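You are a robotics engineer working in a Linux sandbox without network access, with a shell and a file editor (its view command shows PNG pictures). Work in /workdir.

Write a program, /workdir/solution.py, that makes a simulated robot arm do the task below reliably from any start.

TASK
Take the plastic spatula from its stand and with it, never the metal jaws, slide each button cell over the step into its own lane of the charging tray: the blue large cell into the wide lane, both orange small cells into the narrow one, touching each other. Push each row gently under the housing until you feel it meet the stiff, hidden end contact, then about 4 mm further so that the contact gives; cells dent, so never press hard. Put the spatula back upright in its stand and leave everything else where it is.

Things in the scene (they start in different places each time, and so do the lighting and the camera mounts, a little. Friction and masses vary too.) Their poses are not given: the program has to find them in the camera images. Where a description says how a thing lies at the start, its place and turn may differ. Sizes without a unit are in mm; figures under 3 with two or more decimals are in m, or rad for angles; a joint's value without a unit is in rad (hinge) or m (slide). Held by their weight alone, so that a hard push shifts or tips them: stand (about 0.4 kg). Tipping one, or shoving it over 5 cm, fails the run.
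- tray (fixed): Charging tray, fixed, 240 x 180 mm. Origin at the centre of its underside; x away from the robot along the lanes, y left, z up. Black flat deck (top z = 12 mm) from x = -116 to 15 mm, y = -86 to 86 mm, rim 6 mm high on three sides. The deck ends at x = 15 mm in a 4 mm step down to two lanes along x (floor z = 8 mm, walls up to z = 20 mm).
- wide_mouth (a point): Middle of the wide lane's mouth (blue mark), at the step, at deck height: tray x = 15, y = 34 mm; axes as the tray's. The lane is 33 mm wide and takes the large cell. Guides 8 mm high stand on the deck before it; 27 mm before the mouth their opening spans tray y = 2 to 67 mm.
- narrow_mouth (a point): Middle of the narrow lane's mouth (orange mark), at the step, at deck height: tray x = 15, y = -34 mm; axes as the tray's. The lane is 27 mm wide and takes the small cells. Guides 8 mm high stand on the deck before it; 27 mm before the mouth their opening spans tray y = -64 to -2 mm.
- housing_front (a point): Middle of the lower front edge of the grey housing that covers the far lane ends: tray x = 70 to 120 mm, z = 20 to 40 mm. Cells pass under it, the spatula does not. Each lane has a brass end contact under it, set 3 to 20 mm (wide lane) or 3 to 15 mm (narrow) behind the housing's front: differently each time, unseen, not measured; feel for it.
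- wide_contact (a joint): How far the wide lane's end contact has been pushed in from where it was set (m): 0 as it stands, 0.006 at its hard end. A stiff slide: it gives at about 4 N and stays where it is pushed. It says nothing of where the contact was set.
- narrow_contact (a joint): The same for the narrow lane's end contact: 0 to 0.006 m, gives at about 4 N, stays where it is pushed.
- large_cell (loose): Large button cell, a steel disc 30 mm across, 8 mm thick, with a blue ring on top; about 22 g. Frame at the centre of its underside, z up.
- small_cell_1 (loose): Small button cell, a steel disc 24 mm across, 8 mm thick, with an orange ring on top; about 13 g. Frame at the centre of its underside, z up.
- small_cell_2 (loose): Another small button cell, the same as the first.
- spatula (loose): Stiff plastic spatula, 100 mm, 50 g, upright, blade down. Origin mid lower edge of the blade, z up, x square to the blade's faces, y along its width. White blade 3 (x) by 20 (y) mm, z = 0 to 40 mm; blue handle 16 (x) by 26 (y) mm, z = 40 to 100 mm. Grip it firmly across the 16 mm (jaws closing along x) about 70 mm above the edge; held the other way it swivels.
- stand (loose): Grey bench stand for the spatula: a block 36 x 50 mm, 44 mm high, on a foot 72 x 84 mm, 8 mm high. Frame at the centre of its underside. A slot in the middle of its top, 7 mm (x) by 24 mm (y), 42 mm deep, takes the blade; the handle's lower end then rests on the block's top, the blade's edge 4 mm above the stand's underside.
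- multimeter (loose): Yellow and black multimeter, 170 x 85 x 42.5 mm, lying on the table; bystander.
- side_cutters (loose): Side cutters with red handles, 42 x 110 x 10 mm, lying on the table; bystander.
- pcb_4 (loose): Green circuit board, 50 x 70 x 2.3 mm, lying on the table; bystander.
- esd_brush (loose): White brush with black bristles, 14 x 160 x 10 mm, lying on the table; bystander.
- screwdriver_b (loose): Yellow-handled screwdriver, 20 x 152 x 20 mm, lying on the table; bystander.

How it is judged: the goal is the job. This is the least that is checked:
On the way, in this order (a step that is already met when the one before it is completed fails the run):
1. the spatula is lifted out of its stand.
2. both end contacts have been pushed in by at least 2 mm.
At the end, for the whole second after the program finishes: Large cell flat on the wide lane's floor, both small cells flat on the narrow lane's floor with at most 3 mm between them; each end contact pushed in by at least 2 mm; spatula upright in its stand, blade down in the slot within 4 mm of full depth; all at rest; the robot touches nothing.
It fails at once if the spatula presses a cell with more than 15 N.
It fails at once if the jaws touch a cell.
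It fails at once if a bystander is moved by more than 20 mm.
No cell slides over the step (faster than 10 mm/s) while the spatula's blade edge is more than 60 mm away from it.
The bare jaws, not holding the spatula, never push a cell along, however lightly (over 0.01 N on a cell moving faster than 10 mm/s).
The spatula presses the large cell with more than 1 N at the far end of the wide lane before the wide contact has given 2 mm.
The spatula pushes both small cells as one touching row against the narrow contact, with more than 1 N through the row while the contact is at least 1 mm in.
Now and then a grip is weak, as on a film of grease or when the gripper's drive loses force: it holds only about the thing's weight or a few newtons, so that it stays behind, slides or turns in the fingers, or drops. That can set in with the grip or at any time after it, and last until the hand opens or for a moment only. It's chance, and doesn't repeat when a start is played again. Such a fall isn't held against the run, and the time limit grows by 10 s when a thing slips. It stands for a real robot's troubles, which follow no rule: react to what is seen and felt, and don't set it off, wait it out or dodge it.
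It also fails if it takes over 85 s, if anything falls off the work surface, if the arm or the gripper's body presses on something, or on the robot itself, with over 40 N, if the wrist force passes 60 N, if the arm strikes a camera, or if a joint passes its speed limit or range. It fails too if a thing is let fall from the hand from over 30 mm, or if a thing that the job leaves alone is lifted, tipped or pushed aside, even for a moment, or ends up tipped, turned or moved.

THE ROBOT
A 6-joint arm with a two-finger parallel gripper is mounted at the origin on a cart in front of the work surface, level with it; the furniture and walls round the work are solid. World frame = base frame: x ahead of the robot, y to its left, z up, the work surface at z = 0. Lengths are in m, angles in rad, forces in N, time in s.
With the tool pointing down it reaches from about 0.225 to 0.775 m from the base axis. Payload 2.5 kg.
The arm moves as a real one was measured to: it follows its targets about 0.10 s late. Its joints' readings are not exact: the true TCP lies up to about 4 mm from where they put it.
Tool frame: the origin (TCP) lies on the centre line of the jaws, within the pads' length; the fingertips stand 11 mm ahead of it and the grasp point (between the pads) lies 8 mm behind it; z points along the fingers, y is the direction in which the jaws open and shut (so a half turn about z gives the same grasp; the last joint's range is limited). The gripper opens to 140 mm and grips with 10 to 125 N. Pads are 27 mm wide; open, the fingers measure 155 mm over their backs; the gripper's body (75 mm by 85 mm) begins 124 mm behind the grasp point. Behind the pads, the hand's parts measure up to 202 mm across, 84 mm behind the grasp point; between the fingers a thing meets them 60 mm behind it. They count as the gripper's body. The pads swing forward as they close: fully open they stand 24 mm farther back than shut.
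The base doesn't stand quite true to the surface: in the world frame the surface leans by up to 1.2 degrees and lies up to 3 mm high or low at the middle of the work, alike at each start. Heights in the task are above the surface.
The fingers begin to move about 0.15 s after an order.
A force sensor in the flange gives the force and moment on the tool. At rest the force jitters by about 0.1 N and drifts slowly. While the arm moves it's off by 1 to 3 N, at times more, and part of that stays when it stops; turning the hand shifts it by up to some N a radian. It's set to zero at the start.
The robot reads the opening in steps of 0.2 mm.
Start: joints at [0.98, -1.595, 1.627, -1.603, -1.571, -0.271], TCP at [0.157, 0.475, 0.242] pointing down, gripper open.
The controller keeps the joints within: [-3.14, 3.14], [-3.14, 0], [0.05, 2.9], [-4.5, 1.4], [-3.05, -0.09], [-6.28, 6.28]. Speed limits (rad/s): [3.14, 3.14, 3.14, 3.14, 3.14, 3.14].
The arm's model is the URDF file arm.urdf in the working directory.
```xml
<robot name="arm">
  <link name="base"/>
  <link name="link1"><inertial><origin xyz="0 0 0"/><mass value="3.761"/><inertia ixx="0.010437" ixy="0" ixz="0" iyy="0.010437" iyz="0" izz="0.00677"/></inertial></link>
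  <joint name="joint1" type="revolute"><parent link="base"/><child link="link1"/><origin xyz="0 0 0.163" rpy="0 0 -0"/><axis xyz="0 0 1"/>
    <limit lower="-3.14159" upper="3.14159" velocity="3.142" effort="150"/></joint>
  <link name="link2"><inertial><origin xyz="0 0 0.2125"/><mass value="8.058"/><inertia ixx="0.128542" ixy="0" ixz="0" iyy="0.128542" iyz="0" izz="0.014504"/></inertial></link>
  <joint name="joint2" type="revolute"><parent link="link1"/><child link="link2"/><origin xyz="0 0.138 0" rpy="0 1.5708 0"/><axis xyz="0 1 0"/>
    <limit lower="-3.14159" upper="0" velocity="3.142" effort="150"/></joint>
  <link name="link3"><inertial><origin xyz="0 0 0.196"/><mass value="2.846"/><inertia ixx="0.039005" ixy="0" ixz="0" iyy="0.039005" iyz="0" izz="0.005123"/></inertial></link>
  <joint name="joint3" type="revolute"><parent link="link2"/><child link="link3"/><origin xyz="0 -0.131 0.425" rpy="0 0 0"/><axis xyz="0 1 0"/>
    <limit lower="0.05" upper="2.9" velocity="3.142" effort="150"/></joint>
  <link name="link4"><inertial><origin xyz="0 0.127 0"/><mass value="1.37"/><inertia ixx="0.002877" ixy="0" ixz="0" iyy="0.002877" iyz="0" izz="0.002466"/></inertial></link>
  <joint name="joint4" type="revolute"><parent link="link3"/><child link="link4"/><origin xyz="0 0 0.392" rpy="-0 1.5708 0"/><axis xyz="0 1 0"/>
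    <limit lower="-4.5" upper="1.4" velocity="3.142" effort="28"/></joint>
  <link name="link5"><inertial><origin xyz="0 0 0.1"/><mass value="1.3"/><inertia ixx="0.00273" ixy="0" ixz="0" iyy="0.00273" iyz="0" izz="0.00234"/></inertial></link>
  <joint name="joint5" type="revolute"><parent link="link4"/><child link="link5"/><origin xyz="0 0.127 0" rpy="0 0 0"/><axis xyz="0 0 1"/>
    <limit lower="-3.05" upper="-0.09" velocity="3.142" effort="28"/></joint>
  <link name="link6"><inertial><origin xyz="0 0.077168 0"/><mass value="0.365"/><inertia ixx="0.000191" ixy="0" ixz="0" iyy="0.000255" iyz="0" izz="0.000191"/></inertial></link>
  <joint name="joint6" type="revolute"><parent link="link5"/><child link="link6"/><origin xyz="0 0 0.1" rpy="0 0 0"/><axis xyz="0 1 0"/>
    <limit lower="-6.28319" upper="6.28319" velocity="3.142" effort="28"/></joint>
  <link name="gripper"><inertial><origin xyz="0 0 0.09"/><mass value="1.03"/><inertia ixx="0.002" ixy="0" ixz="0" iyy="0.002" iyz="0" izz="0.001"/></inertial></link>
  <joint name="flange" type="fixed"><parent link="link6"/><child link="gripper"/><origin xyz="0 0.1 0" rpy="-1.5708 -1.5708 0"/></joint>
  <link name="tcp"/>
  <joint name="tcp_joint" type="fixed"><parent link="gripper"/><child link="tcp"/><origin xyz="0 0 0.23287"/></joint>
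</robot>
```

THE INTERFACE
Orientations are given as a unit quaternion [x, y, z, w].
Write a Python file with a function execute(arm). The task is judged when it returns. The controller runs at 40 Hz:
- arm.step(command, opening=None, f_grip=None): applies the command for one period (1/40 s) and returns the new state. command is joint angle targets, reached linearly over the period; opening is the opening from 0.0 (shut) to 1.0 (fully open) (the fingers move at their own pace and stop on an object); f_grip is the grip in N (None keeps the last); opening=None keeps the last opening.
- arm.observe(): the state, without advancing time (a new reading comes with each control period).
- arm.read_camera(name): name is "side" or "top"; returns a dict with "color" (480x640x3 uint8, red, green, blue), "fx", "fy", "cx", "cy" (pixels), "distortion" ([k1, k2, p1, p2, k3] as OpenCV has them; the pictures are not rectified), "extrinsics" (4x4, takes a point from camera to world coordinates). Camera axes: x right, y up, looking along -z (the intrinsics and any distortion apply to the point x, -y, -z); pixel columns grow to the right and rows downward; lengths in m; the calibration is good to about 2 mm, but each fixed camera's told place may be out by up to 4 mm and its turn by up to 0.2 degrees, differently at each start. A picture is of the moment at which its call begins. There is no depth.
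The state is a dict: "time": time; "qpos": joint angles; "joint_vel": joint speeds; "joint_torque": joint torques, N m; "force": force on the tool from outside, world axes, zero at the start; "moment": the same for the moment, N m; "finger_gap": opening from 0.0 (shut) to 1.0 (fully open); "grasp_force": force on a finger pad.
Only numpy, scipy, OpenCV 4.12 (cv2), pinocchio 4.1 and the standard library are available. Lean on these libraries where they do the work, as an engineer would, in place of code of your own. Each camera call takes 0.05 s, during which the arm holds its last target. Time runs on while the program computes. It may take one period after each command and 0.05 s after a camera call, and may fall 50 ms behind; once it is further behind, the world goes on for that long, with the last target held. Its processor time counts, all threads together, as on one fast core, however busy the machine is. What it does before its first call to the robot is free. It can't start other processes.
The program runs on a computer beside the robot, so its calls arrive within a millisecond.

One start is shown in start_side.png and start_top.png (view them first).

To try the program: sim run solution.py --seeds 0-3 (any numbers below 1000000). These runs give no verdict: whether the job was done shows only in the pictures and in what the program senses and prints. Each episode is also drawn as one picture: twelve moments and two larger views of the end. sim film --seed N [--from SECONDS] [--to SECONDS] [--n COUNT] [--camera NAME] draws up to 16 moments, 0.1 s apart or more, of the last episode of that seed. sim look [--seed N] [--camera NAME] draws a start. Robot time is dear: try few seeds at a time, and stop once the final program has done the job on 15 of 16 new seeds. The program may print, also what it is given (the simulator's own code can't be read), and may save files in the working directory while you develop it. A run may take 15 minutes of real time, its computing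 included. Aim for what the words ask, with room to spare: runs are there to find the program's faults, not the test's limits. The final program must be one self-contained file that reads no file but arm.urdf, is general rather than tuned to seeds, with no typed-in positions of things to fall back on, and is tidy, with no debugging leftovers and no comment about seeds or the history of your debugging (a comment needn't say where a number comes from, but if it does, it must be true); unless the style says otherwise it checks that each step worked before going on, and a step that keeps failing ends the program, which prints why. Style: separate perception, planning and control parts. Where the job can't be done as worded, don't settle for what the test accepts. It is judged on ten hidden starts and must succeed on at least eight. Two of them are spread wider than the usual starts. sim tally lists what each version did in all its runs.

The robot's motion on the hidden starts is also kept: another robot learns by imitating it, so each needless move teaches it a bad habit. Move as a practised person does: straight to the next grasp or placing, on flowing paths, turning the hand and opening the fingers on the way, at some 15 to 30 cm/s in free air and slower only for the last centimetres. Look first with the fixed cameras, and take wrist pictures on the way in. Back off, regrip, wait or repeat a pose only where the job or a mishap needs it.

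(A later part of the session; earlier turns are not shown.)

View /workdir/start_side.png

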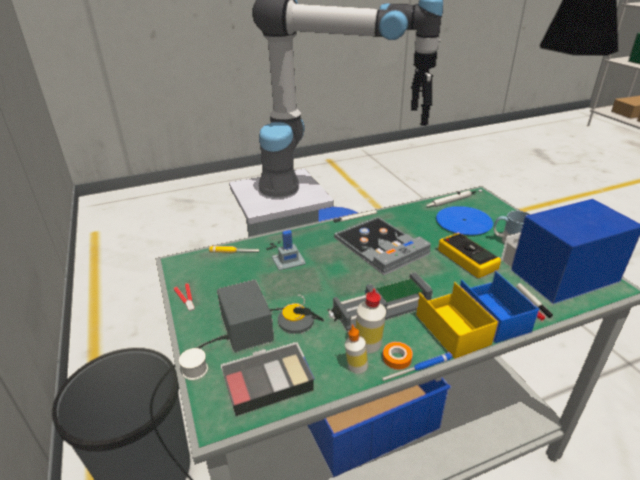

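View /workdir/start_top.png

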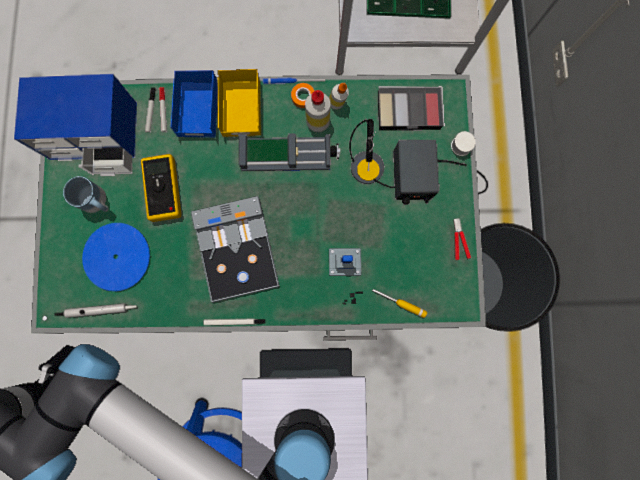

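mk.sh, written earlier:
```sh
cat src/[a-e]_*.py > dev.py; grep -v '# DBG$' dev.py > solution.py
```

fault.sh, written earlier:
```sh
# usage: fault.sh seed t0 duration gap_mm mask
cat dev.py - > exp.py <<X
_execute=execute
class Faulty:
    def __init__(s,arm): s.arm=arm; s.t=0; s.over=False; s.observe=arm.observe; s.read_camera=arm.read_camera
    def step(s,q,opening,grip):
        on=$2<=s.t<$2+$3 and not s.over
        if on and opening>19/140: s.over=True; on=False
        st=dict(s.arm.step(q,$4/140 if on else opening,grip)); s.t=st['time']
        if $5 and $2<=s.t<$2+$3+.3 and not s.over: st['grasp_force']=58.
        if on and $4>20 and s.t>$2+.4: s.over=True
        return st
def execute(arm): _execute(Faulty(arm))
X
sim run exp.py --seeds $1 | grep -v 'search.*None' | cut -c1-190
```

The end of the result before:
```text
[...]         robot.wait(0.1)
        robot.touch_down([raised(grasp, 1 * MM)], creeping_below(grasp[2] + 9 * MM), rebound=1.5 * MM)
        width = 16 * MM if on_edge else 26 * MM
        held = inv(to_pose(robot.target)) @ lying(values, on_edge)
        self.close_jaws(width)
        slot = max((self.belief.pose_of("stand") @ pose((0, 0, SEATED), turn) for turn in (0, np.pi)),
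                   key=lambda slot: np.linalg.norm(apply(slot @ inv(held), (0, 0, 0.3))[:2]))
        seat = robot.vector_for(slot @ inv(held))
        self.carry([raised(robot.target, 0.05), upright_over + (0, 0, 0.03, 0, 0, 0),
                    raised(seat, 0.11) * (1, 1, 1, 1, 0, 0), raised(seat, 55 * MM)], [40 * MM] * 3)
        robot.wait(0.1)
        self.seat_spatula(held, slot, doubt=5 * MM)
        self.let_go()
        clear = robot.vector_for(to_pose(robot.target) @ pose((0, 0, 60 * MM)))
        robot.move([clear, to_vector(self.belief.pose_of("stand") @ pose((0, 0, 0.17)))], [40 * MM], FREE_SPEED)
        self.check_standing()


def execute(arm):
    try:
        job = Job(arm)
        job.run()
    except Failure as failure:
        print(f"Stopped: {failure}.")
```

```bash
cd /workdir; cat > t11.py <<'E'
exec(open('dev.py').read())
import pickle,glob,copy
np.set_printoptions(precision=1,suppress=True,linewidth=200)
C0=dict(COLOURS); R={}
for f in sorted(glob.glob('data/r*')):
    D=pickle.load(open(f,'rb')); top,side=Picture(D['shots'][0][3]),Picture(D['shots'][1][3])
    COLOURS.update(C0); a=fit_tray(top,search_tray(top)); b=align_on_cells(side,fit_tray(side,a),find_cells(top,on_bench(a))); g=search_stand(top,on_bench(a))
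    for k in (0,.5,.75,.9):
        M=(np.eye(3)-k/3).astype('f4')*(1+k); t,s=copy.copy(top),copy.copy(side); t.rgb=top.rgb@M; s.rgb=side.rgb@M
        COLOURS.update({n:np.array(v)@M for n,v in C0.items()})
        c=fit_stand(t,g); e=fit_stand(s,c+(b-a)*(1,1,0)); R.setdefault(k,[]).append((e-c-(b-a)*(1,1,0))*K3)
for k,v in R.items(): print(k,np.mean(v,0),np.std(v,0)); print(np.array(v).T)
for f in ['r534_191','r504_106','r469_147','r515_137','r488_142','r478_213']:
    L=pickle.load(open('data/%s.pkl'%f,'rb'))['log']; v=np.r_[0,np.linalg.norm(np.diff(L[:,7:10],axis=0),axis=1)/DT]; m=(v>.04)&(L[:,20]>40); print(f,np.percentile(L[m,15],[0,1,50,99,100]))
E
python t11.py
```

```text
0 [ 1.6 -0.8  0.4] [2.5 1.3 1.1]
[[-1.1 -5.4  4.3  0.6  3.6  1.4 -0.1  0.8  4.1  0.4  3.4  3.2  3.4  3.1]
 [ 1.   1.3 -1.9 -1.3 -2.5  0.3  0.3 -0.8  0.3  0.3 -1.4 -2.3 -2.2 -2.9]
 [-0.7  0.2 -0.1  0.6  0.8  3.9  0.3  0.5  1.4 -0.2 -0.  -0.1 -0.8  0.4]]
0.5 [ 2.1 -1.   0.2] [2.8 1.4 1.2]
[[-0.9 -5.5  4.4  1.4  4.5  2.4 -0.2  2.1  5.   0.9  3.9  3.9  4.3  3.6]
 [ 0.9  1.  -2.1 -1.4 -2.7 -0.   0.2 -1.1  0.1  0.2 -1.6 -2.4 -2.2 -3.2]
 [-0.8 -0.1  0.2  0.3  1.3  3.6 -0.1 -0.8  0.6 -0.4 -0.1  0.3 -0.6 -1.2]]
0.75 [ 3.  -1.3  0.2] [3.3 1.4 1.1]
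[[-0.4 -6.1  5.2  2.7  5.3  3.9 -0.4  3.4  7.   1.8  5.   5.5  5.6  4.1]
 [ 0.7  0.9 -2.3 -1.5 -3.1 -0.8  0.2 -1.6 -0.3  0.1 -2.  -2.8 -2.6 -3.5]
 [-1.   0.4 -0.4  0.4  1.7  3.   0.1 -0.5  0.5 -0.9  0.   0.2  0.5 -1. ]]
0.9 [ 3.6 -1.5  0.1] [3.9 1.5 0.9]
[[ 1.  -6.6  6.8  3.7  5.9  3.1 -2.6  3.8  7.5  3.7  5.7  6.7  6.8  5. ]
 [ 0.3  1.  -2.9 -1.6 -3.2 -0.5  0.5 -1.8 -0.4 -0.6 -2.4 -3.1 -3.2 -3.7]
 [-0.9  0.2 -0.1 -0.1  2.   0.8  0.2 -1.1  0.6 -0.6  0.5  0.7  0.8 -1.1]]
r534_191 [-3.2 -2.7 -0.7  0.6  1.2]
r504_106 [-2.7 -2.3 -0.5  0.6  0.8]
r469_147 [-2.9 -2.5 -0.9  0.2  0.6]
r515_137 [-2.4 -2.3 -0.4  0.7  1.7]
r488_142 [-2.5 -2.1 -0.3  0.9  1.6]
r478_213 [-2.6 -2.2 -0.8  0.5  2.1]
```

```bash
cd /workdir; python - <<'E'
from sub import sub
sub('src/e_job.py',
("        # Seen nearly edge-on, the blade shows poorly how high it is.\n","        # Heights show poorly on a blade seen nearly edge-on, and against the plain grey stand.\n"),
("        noise = np.array([0.6, np.interp(facing, (0.2, 0.6), (5, 1))]) * MM * max(1, error / 16)\n",
 "        rising = np.interp(facing, (0.2, 0.6), (5, 1 if name == \"tray\" else 2.2))\n        noise = np.array([0.6, rising]) * MM * max(1, error / 16)\n"),
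("def check_free(self, limit=3.0):\n        \"\"\"Stop if the grip fails or the blade meets anything.\"\"\"","def check_free(self, level=3.0, upward=7.0):\n        \"\"\"Stop if the grip fails or the force on the blade passes these limits.\"\"\""),
("> limit or force[2] > limit + 2:","> level or force[2] > upward:"),
("self.check_free(3 + 16 * slant)","self.check_free(3 + 16 * slant, 7 + 10 * slant)"),
("self.check_free(limit=8.0)","self.check_free(level=8.0)"),
("robot.follow(points[:sliding], self.check_free)","robot.follow(points[:sliding], lambda: self.check_free(upward=5.0))"),
("        touch = robot.touch_down([raised(standing, -3 * MM)], creeping_below(standing[2] + 5 * MM), rebound=0.3 * MM)\n","        robot.touch_down([raised(standing, -3 * MM)], creeping_below(standing[2] + 5 * MM), rebound=0.3 * MM)\n"),
(", None if touch is None else self.spatula_at(touch)[2, 3] / MM)",")"),
('''        """The seated spatula's pose. An off-centre grip shoves the stand along once the slot's play is used up."""''','''        """The seated spatula's pose. An off-centre grip shoves the stand once the slot's play is used up."""'''),
("        self.robot.move([raised(self.robot.target, max(0.155 - self.robot.target[2], 0))], [], FREE_SPEED)","        self.robot.move([raised(self.robot.target, max(PARTING_HEIGHT - self.robot.target[2], 0))], [], FREE_SPEED)"),
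("SEEN_TOO_HIGH = 0.9 * MM  # bias of the blade's fit, from comparing it with where pushed cells lay\n","PARTING_HEIGHT = 150 * MM  # of the hand: fingertips clear of the standing spatula\n"),
("        self.reached = {lane: -np.inf for lane in LANES}\n        self.contact_x = {}\n        self.pressed = set()\n","        self.reached = {lane: -np.inf for lane in LANES}  # how far the blade has pushed towards each lane\n        self.contact_x = {}  # where the blade was when it first felt each end contact\n        self.pressed = set()  # the lanes whose end contact has given\n"),
("        mishap = None\n        for _","        \"\"\"Do the job, recovering from mishaps unless they keep coming.\"\"\"\n        mishap = None\n        for _"),
('raise Failure("too many mishaps")','raise Failure(f"too many mishaps; the last was that {mishap}")'),
("    def in_slot(self):\n","    def in_slot(self):\n        \"\"\"With the hand over the stand: is the blade's edge well below the block's top?\"\"\"\n"),
("        upright_over = raised(grasp, 0.12) * (1, 1, 1, 1, 0, 0)\n",""),
("        self.carry([raised(robot.target, 0.05), upright_over + (0, 0, 0.03, 0, 0, 0),\n                    raised(seat, 0.11) * (1, 1, 1, 1, 0, 0), raised(seat, 55 * MM)], [40 * MM] * 3)",
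 "        unslanted = (1, 1, 1, 1, 0, 0)\n        self.carry([raised(robot.target, 0.05), raised(grasp, 0.15) * unslanted,\n                    raised(seat, 0.11) * unslanted, raised(seat, 55 * MM)], [40 * MM] * 3)"),
("        slot = max((self","        # Of the two ways round, take that in which the wrist leans away from the base.\n        slot = max((self"),
)
s=open('src/e_job.py').read(); i=s.index('class Scene'); j=s.index('class Job')
open('src/b_see.py','a').write('\n\n'+s[i:j].rstrip()+'\n'); open('src/e_job.py','w').write(s[:i]+s[j:])
sub('src/b_see.py',
("    for hiding in (apply(hand, corners_of(FINGERS[0] + FINGERS[1]) * (1.2, 1.2, 1.1)), apply(stand, corners_of(STAND))):","    fingers = apply(hand, corners_of(FINGERS[0] + FINGERS[1]) * (1.2, 1.2, 1.1))\n    for hiding in (fingers, apply(stand, corners_of(STAND))):"),
("\n\n\nclass Picture","\nSEEN_TOO_HIGH = 0.9 * MM  # bias of the blade's fit, from comparing it with where pushed cells lay\n\n\nclass Picture"),
("of the spatula in the hand that suits the picture clearly better, or None.","of the spatula in the hand that suits the picture clearly better, or None."))
sub('src/c_plan.py',
("        guided = (self.centres[..., 0] > -5 * MM) | (disc_room >= disc_room[:, :1] - 0.5 * MM) & (disc_room < 3 * MM)\n",
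 "        # Less room will do between the guides, and for a cell that is leaving a wall.\n        leaving = (disc_room >= disc_room[:, :1] - 0.5 * MM) & (disc_room < 3 * MM)\n        guided = (self.centres[..., 0] > -5 * MM) | leaving\n"),
("    def crowding(room, least, ample):\n","    def crowding(room, least, ample):\n        \"\"\"The cost of passing with so much room.\"\"\"\n"))
E
sh mk.sh; python - <<'E'
import re
s=open('solution.py').read(); print('DBG' in s, re.findall(r'\n{4,}',s), [l for l in s.split('\n') if len(l)>116])
E
sim run solution.py --seeds 200-203
```

```text
False [] []
seed 200: ran (26.79 s, 0.29 s of it while the program computed)
  peaks (forces smoothed over 0.04 s; joint_speed as a share of its limit): {'wrist_N': 10.88, 'joint_speed': 0.6}
seed 201: ran (24.64 s, 0.44 s of it while the program computed)
  peaks (forces smoothed over 0.04 s; joint_speed as a share of its limit): {'wrist_N': 13.3, 'joint_speed': 0.31}
seed 202: ran (27.86 s, 0.28 s of it while the program computed)
  peaks (forces smoothed over 0.04 s; joint_speed as a share of its limit): {'wrist_N': 7.97, 'joint_speed': 0.66}
  printed:
    At 4.4 s the grip went weak.
seed 203: ran (25.85 s, 0.3 s of it while the program computed)
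  peaks (forces smoothed over 0.04 s; joint_speed as a share of its limit): {'wrist_N': 7.49, 'joint_speed': 0.53}
seed 200 drawn, picture: /workdir/pics/film_32_200.png
seed 201 drawn, picture: /workdir/pics/film_32_201.png
seed 202 drawn, picture: /workdir/pics/film_32_202.png
seed 203 drawn, picture: /workdir/pics/film_32_203.png
4 run
```

```bash
cd /workdir; sh fault.sh 4 11.45 99 16.1 0 | grep -v 'sight'; sh fault.sh 5 20.35 99 16.1 0 | grep -v sight; python show.py r539_157
```

View /workdir/z.png

```text
seed 4: ran (30.87 s, 0.3 s of it while the program computed)
  peaks (forces smoothed over 0.04 s; joint_speed as a share of its limit): {'wrist_N': 8.85, 'joint_speed': 0.42}
  printed:
    0.00 tray [537.3 173.8 -10.7] [ 2.  -3.6  0.2] stand [ 495.6 -132.9    7.5] [ 5.5 -5.8 -0.8] [('wide', array([-64.8,  48. ])), ('narrow', array([-51.7,  -3.5])), ('narrow', array([-79.7,
    4.25 close []
    7.55 deck [-87.5  52.2  12.4]
    11.32 contact wide 54.2 [58.2 34.1  9.2] lateral 0.1 [0.1 0.  0.  0.  0.4 1.6 2.5 3.4 4.2 4.3 4.3 4.3 4.2 4.2 4.2 4.3 4.3 4.2 4.3 4.2 4.1 4.1 4.2 4.2]
    At 11.6 s the grip went weak.
    11.82    search [418.3 200.5] [ 0.   0.  -0.1]
    11.82    slipped [ 3.1 11.2 -2.9]
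    13.62 regrip 8.006586240637501 13.257516636522526
    14.45 close []
    At 14.7 s the grip went weak.
    16.77 recount [('wide', array([71., 32.])), ('narrow', array([-79.7, -46.1])), ('narrow', array([-51.7,  -3.5]))] [51, 70, 68]
    18.93 deck [-99.3 -49.6  15. ]
    25.10 contact narrow 28.1 [ 32.2 -34.    9.7] lateral -0.1 [-0.   0.   0.5  1.3  2.   2.7  3.4  4.2  4.3  4.3  4.3  4.3  4.2  4.3  4.2  4.3  4.3  4.3  4.2  4.2  4.3  4.2  4.3  4.3]
    26.85 recount [('wide', array([71., 32.])), ('narrow', array([ 46., -36.])), ('narrow', array([ 70., -34.]))] [51, 69, 53]
    28.65 seat 0.0 0.0 0.42141106170474896
    data/r537_173.pkl
seed 4 drawn, picture: /workdir/pics/film_33_4.png
1 run
seed 5: ran (28.65 s, 0.33 s of it while the program computed)
  peaks (forces smoothed over 0.04 s; joint_speed as a share of its limit): {'wrist_N': 7.45, 'joint_speed': 0.66}
  printed:
    0.00 tray [539.3 157.3  -5.4] [-3.2 -0.1  0.2] stand [ 463.9 -204.    16.9] [-0.1 -3.   0.4] [('wide', array([-65.5,  -5.3])), ('narrow', array([-48.6, -47.1])), ('narrow', array([-43.2,
    4.40 close []
    7.65 deck [-85.3 -16.4  11.7]
    10.80 contact wide 44.8 [48.9 34.1  9.2] lateral 0.0 [-0.  -0.1 -0.  -0.1  1.1  2.1  3.   3.9  4.3  4.4  4.4  4.3  4.3  4.3  4.3  4.3  4.4  4.3  4.3  4.3  4.3  4.3  4.2  4.2]
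    19.07 contact narrow 29.6 [ 33.7 -34.    9.3] lateral -0.1 [0.  0.  0.  0.7 1.6 2.4 3.1 3.9 4.2 4.3 4.2 4.3 4.4 4.2 4.1 4.2 4.4 4.4 4.4 4.3 4.2 4.3 4.3 4.3]
    At 20.5 s the grip went weak.
    22.65 regrip 0.0 63.98075597627405
    23.48 close []
    At 23.5 s the spatula left the jaws.
    25.68 stand moved [-0.2 -0.   0. ] False
    fallen [ 424.2 -123.6    7.5  164.8    0.6] 0.008 False [25.8 55.7] 11.0 -11.0
    Stopped: a pose is out of the arm's reach.
    data/r539_157.pkl
seed 5 drawn, picture: /workdir/pics/film_34_5.png
1 run
```

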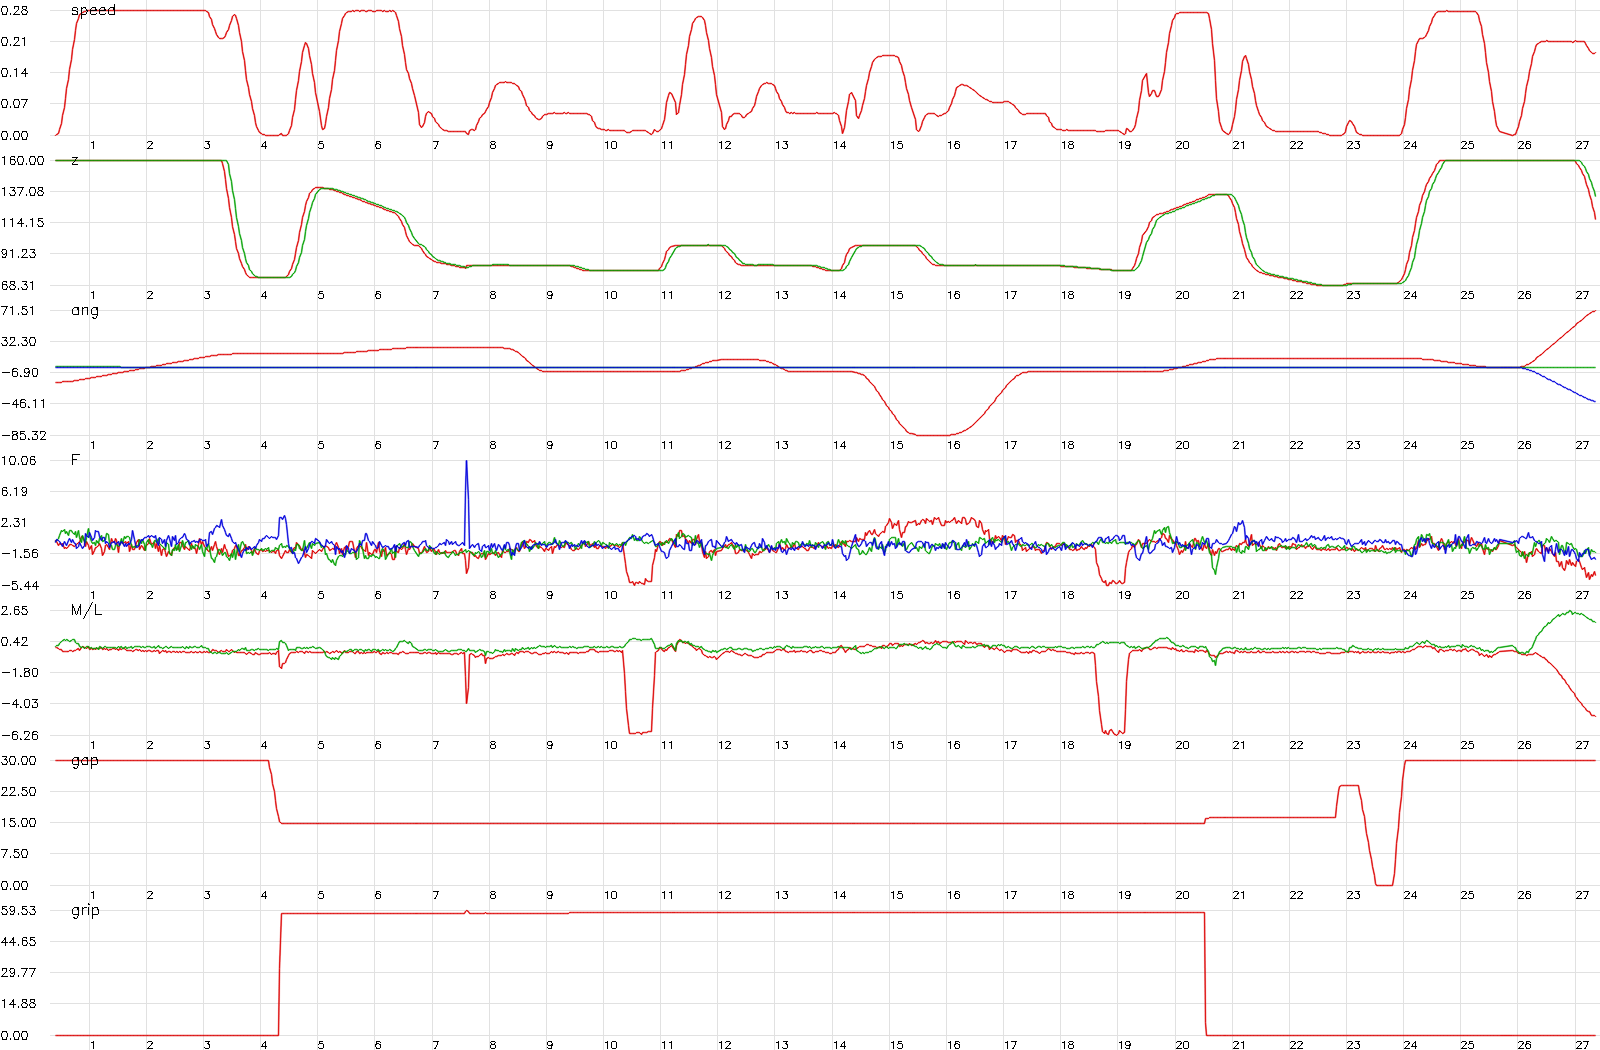

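```bash
cd /workdir; python - <<'E'
from sub import sub
s=open('src/c_plan.py').read(); s=s[:s.index('def slanted_grasp')]+'''def slanted_grasp(values, on_edge, things):
    """A hand pose on a lying spatula, slanted so that the hand can stand it upright; None if there is no room."""
    spatula = lying(values, False)
    slant = spatula @ pose(yaw=np.pi / 2) @ pose(roll=-np.pi / 4)
    underside = apply(spatula, (HANDLE_HALF[int(on_edge)], 0, GRIP_HEIGHT + 2 * MM))
    hand = pose(underside - apply(slant, PAD_CORNER)) @ slant
    below_hand = [apply(hand, np.array([x, 0, z]) * MM) for x in range(-45, 46, 15) for z in range(-30, 61, 15)]
    flat = abs(underside[2]) < 1 * MM and values[4] == 0
    wrist_clear_of_base = np.linalg.norm(apply(hand, WRIST)[:2]) > 0.33
    return hand if flat and wrist_clear_of_base and surface_height(below_hand, things) == 0 else None


def upright_grasp(values, on_edge, things):
    """A hand pose straight over a lying spatula, where the pads get most of it, and the width they meet."""
    options = []
    for along in np.array([70, 58, 82, 20]) * MM:
        middle = apply(lying(values, False), (0, 0, along))
        half = HANDLE_HALF if along > 40 * MM else BLADE_HALF
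        height, width = half[::-1] if on_edge else half
        level = pose(middle * (1, 1, 0), wrap(values[3] + np.pi / 2, np.pi))
        pads = [apply(level, np.array([x, y, 0]) * MM) for x in (-34, -25, -16, 16, 25, 34) for y in (-18, -6, 6, 18)]
        tips = max(surface_height(pads, things) + 3 * MM, middle[2] - 6 * MM)
        options.append((middle[2] + height - tips, pose((0, 0, tips - PAD_CORNER[2])) @ level, 2 * width))
    overlap, hand, width = max(options, key=lambda option: round(option[0] / (2 * MM)))
    if overlap < 4 * MM:
        raise Failure("the fallen spatula lies where the jaws cannot take it")
    return hand, width


def open_place(stand, tray, on_edge):
    """Values for lying() that put the spatula between stand and tray, its handle away from the base."""
    towards = (tray - stand)[:2, 3]
    x, y = stand[:2, 3] + 0.1 * towards / np.linalg.norm(towards)
    return np.array([x, y, HANDLE_HALF[int(on_edge)], np.arctan2(y, x), 0])
'''
open('src/c_plan.py','w').write(s)
sub('src/a_head.py',("GRIP_HEIGHT = 70","HANDLE_HALF = np.array([8, 13]) * MM\nGRIP_HEIGHT = 70"),
("STAND_TOP = 44 * MM\n","STAND_TOP = 44 * MM\n\n# Points of the hand, from its grasp point.\nPAD_CORNER = np.array([0, -13.5, -19]) * MM\nWRIST = np.array([0, 0, 325]) * MM\n"))
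sub('src/d_ctl.py',("BLADE_LEVER = 0.395  # from the blade's edge to the point about which the moment is given","BLADE_LEVER = 0.395  # measured ratio of the sensor's moment to a level force on the blade's edge"))
sub('src/b_see.py',("(13 if on_edge else 8) * MM","HANDLE_HALF[int(on_edge)]"),
("        values[:2] += (self.belief.pose_of(name) - self.top_view[name])[:2, 3]\n        return values, on_edge","        values[:2] += (self.belief.pose_of(name) - self.top_view[name])[:2, 3]\n        self.cells = find_cells(top, self.top_view[\"tray\"], self.top_backdrop)\n        return values, on_edge"))
sub('src/e_job.py',
(("    def stand_up","        # Of the two ways"),'''    def pick_up(self, hand, width):
        """Come down on the lying spatula and grip it; returns the hand's target there."""
        robot = self.robot
        grasp = to_vector(hand if hand[0, 0] > 0 else hand @ pose(yaw=np.pi))
        robot.move([raised(grasp, 0.1), raised(grasp, 15 * MM)], [50 * MM], FREE_SPEED)
        robot.wait(0.1)
        robot.touch_down([grasp], creeping_below(grasp[2] + 8 * MM), rebound=1.5 * MM)
        self.close_jaws(width)
        return robot.target

    def lay_out(self, values, on_edge):
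        """Move an awkwardly lying spatula to open bench; returns the values of its new pose."""
        robot = self.robot
        grasp = self.pick_up(*upright_grasp(values, on_edge, self.scene.things()))
        place = open_place(self.belief.pose_of("stand"), self.belief.pose_of("tray"), on_edge)
        down = robot.vector_for(lying(place, on_edge) @ inv(lying(values, on_edge)) @ to_pose(grasp))
        self.carry([raised(grasp, 70 * MM), raised(down, 90 * MM), raised(down, 15 * MM)], [25 * MM] * 2)
        robot.wait(0.1)
        robot.touch_down([raised(down, -2 * MM)], creeping_below(down[2] + 6 * MM), rebound=0.5 * MM)
        self.let_go()
        robot.move([raised(robot.target, 70 * MM)], [], FREE_SPEED)
        return place

    def stand_up(self, values, on_edge):
        """Take the lying spatula with a slanted hand and turn it upright into the stand."""
        robot = self.robot
        hand = slanted_grasp(values, on_edge, self.scene.things())
        if hand is None:
            values = self.lay_out(values, on_edge)
            hand = slanted_grasp(values, on_edge, [])
        if hand is None:
            raise Failure("there is no room to stand the spatula up")
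        grasp = self.pick_up(hand, 2 * HANDLE_HALF[int(not on_edge)])
        held = inv(to_pose(grasp)) @ lying(values, on_edge)
'''),
("apply(slot @ inv(held), (0, 0, 0.3))","apply(slot @ inv(held), WRIST)"),
("        slant = max(abs(np.sin(point[5])) for point in [self.robot.target, *points])","        slant = max(min(np.hypot(*point[4:]), 1) for point in [self.robot.target, *points])"),
("  # still in a slanted grip: set it down first","  # picked up from lying: set it down first"),
("        self.pressed.add(lane)\n","        self.pressed.add(lane)\n        print(f\"The {lane.name} lane's contact gave at {resistance():.1f} N.\")\n"),
("        job.run()\n","        job.run()\n        print(\"Done: the cells are in their lanes and the spatula is in its stand.\")\n"))
E
sh mk.sh; sh fault.sh 5 20.35 99 30 1 | grep -v sight;  sh fault.sh 4 5.6 99 30 1 | grep -v sight
```

```text
seed 5: ran (44.94 s, 0.34 s of it while the program computed)
  peaks (forces smoothed over 0.04 s; joint_speed as a share of its limit): {'wrist_N': 8.56, 'joint_speed': 0.82}
  printed:
    0.00 tray [539.3 157.3  -5.4] [-3.2 -0.1  0.2] stand [ 463.9 -204.    16.9] [-0.1 -3.   0.4] [('wide', array([-65.5,  -5.3])), ('narrow', array([-48.6, -47.1])), ('narrow', array([-43.2,
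    4.38 close []
    7.62 deck [-85.3 -16.4  11.8]
    10.78 contact wide 44.8 [48.9 34.1  9.2] lateral 0.0 [-0.1 -0.1  0.  -0.1  1.4  2.4  3.3  4.1  4.2  4.4  4.3  4.3  4.3  4.3  4.3  4.3  4.4  4.3  4.3  4.3  4.2  4.2  4.2  4.2]
    The wide lane's contact gave at 4.2 N.
    19.07 contact narrow 29.8 [ 34.  -34.    9.3] lateral -0.2 [0.  0.  0.6 1.5 2.3 3.  3.8 4.3 4.1 4.4 4.3 4.1 4.2 4.3 4.4 4.2 4.1 4.2 4.1 4.4 4.2 4.3 4.3 4.3]
    The narrow lane's contact gave at 4.3 N.
    At 20.8 s the grip went weak.
    22.85 stand moved [-0.3  0.3  0. ] False
    fallen [ 426.2 -139.1    8.   166.4   -0.3] 0.008 False [26.  55.6] 11.0 -11.0
    26.67 close []
    35.17 close []
    39.17 seat 0.0 0.0 40.19675641876719
    39.82 seat -0.003 0.0 40.22706769945558
    41.64 seat 0.003 0.0 0.12330965321646903
    43.37 recount [('wide', array([63., 34.])), ('narrow', array([ 69., -34.])), ('narrow', array([ 46., -36.]))] [49, 74, 73]
    Done: the cells are in their lanes and the spatula is in its stand.
    data/r539_157.pkl
seed 5 drawn, picture: /workdir/pics/film_35_5.png
1 run
seed 4: ran (50.68 s, 0.4 s of it while the program computed)
  peaks (forces smoothed over 0.04 s; joint_speed as a share of its limit): {'wrist_N': 8.91, 'joint_speed': 0.82}
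  printed:
    0.00 tray [537.3 173.8 -10.7] [ 2.  -3.6  0.2] stand [ 495.6 -132.9    7.5] [ 5.5 -5.8 -0.8] [('wide', array([-64.8,  48. ])), ('narrow', array([-51.7,  -3.5])), ('narrow', array([-79.7,
    4.25 close []
    At 6.0 s the grip went weak.
    8.93 stand moved [-0.1 -0.   0. ] False
    fallen [491.4 143.5  20.8  46.8  -0. ] 0.02 False [27.6 55.7] 11.0 -11.0
    13.35 close []
    21.12 close []
    26.40 seat 0.0 0.0 2.6234511332915433
    28.12 recount [('wide', array([-64.8,  48. ])), ('narrow', array([-51.,  -3.])), ('narrow', array([-80.3, -44.9]))] [77, 71, 68]
    29.50 close []
    32.83 deck [-87.2  52.5  12.1]
    36.73 contact wide 55.7 [59.7 34.1  9.2] lateral 0.0 [-0.   0.  -0.   0.   0.4  1.6  2.5  3.4  4.2  4.3  4.2  4.2  4.2  4.2  4.2  4.2  4.2  4.2  4.2  4.2  4.2  4.1  4.   4. ]
    The wide lane's contact gave at 4.0 N.
    44.85 contact narrow 30.4 [ 34.6 -34.    9.2] lateral -0.1 [0.1 0.1 0.5 1.4 2.2 2.9 3.7 4.2 4.2 4.3 4.2 4.1 4.2 4.1 4.2 4.2 4.1 4.1 4.1 4.2 4.1 4.1 4.1 4.1]
    The narrow lane's contact gave at 4.1 N.
    46.60 recount [('wide', array([71., 32.])), ('narrow', array([ 47., -35.])), ('narrow', array([ 69., -35.]))] [58, 72, 66]
    48.40 seat 0.0 0.0 0.1168700935502004
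    Done: the cells are in their lanes and the spatula is in its stand.
    data/r537_173.pkl
seed 4 drawn, picture: /workdir/pics/film_36_4.png
1 run
```

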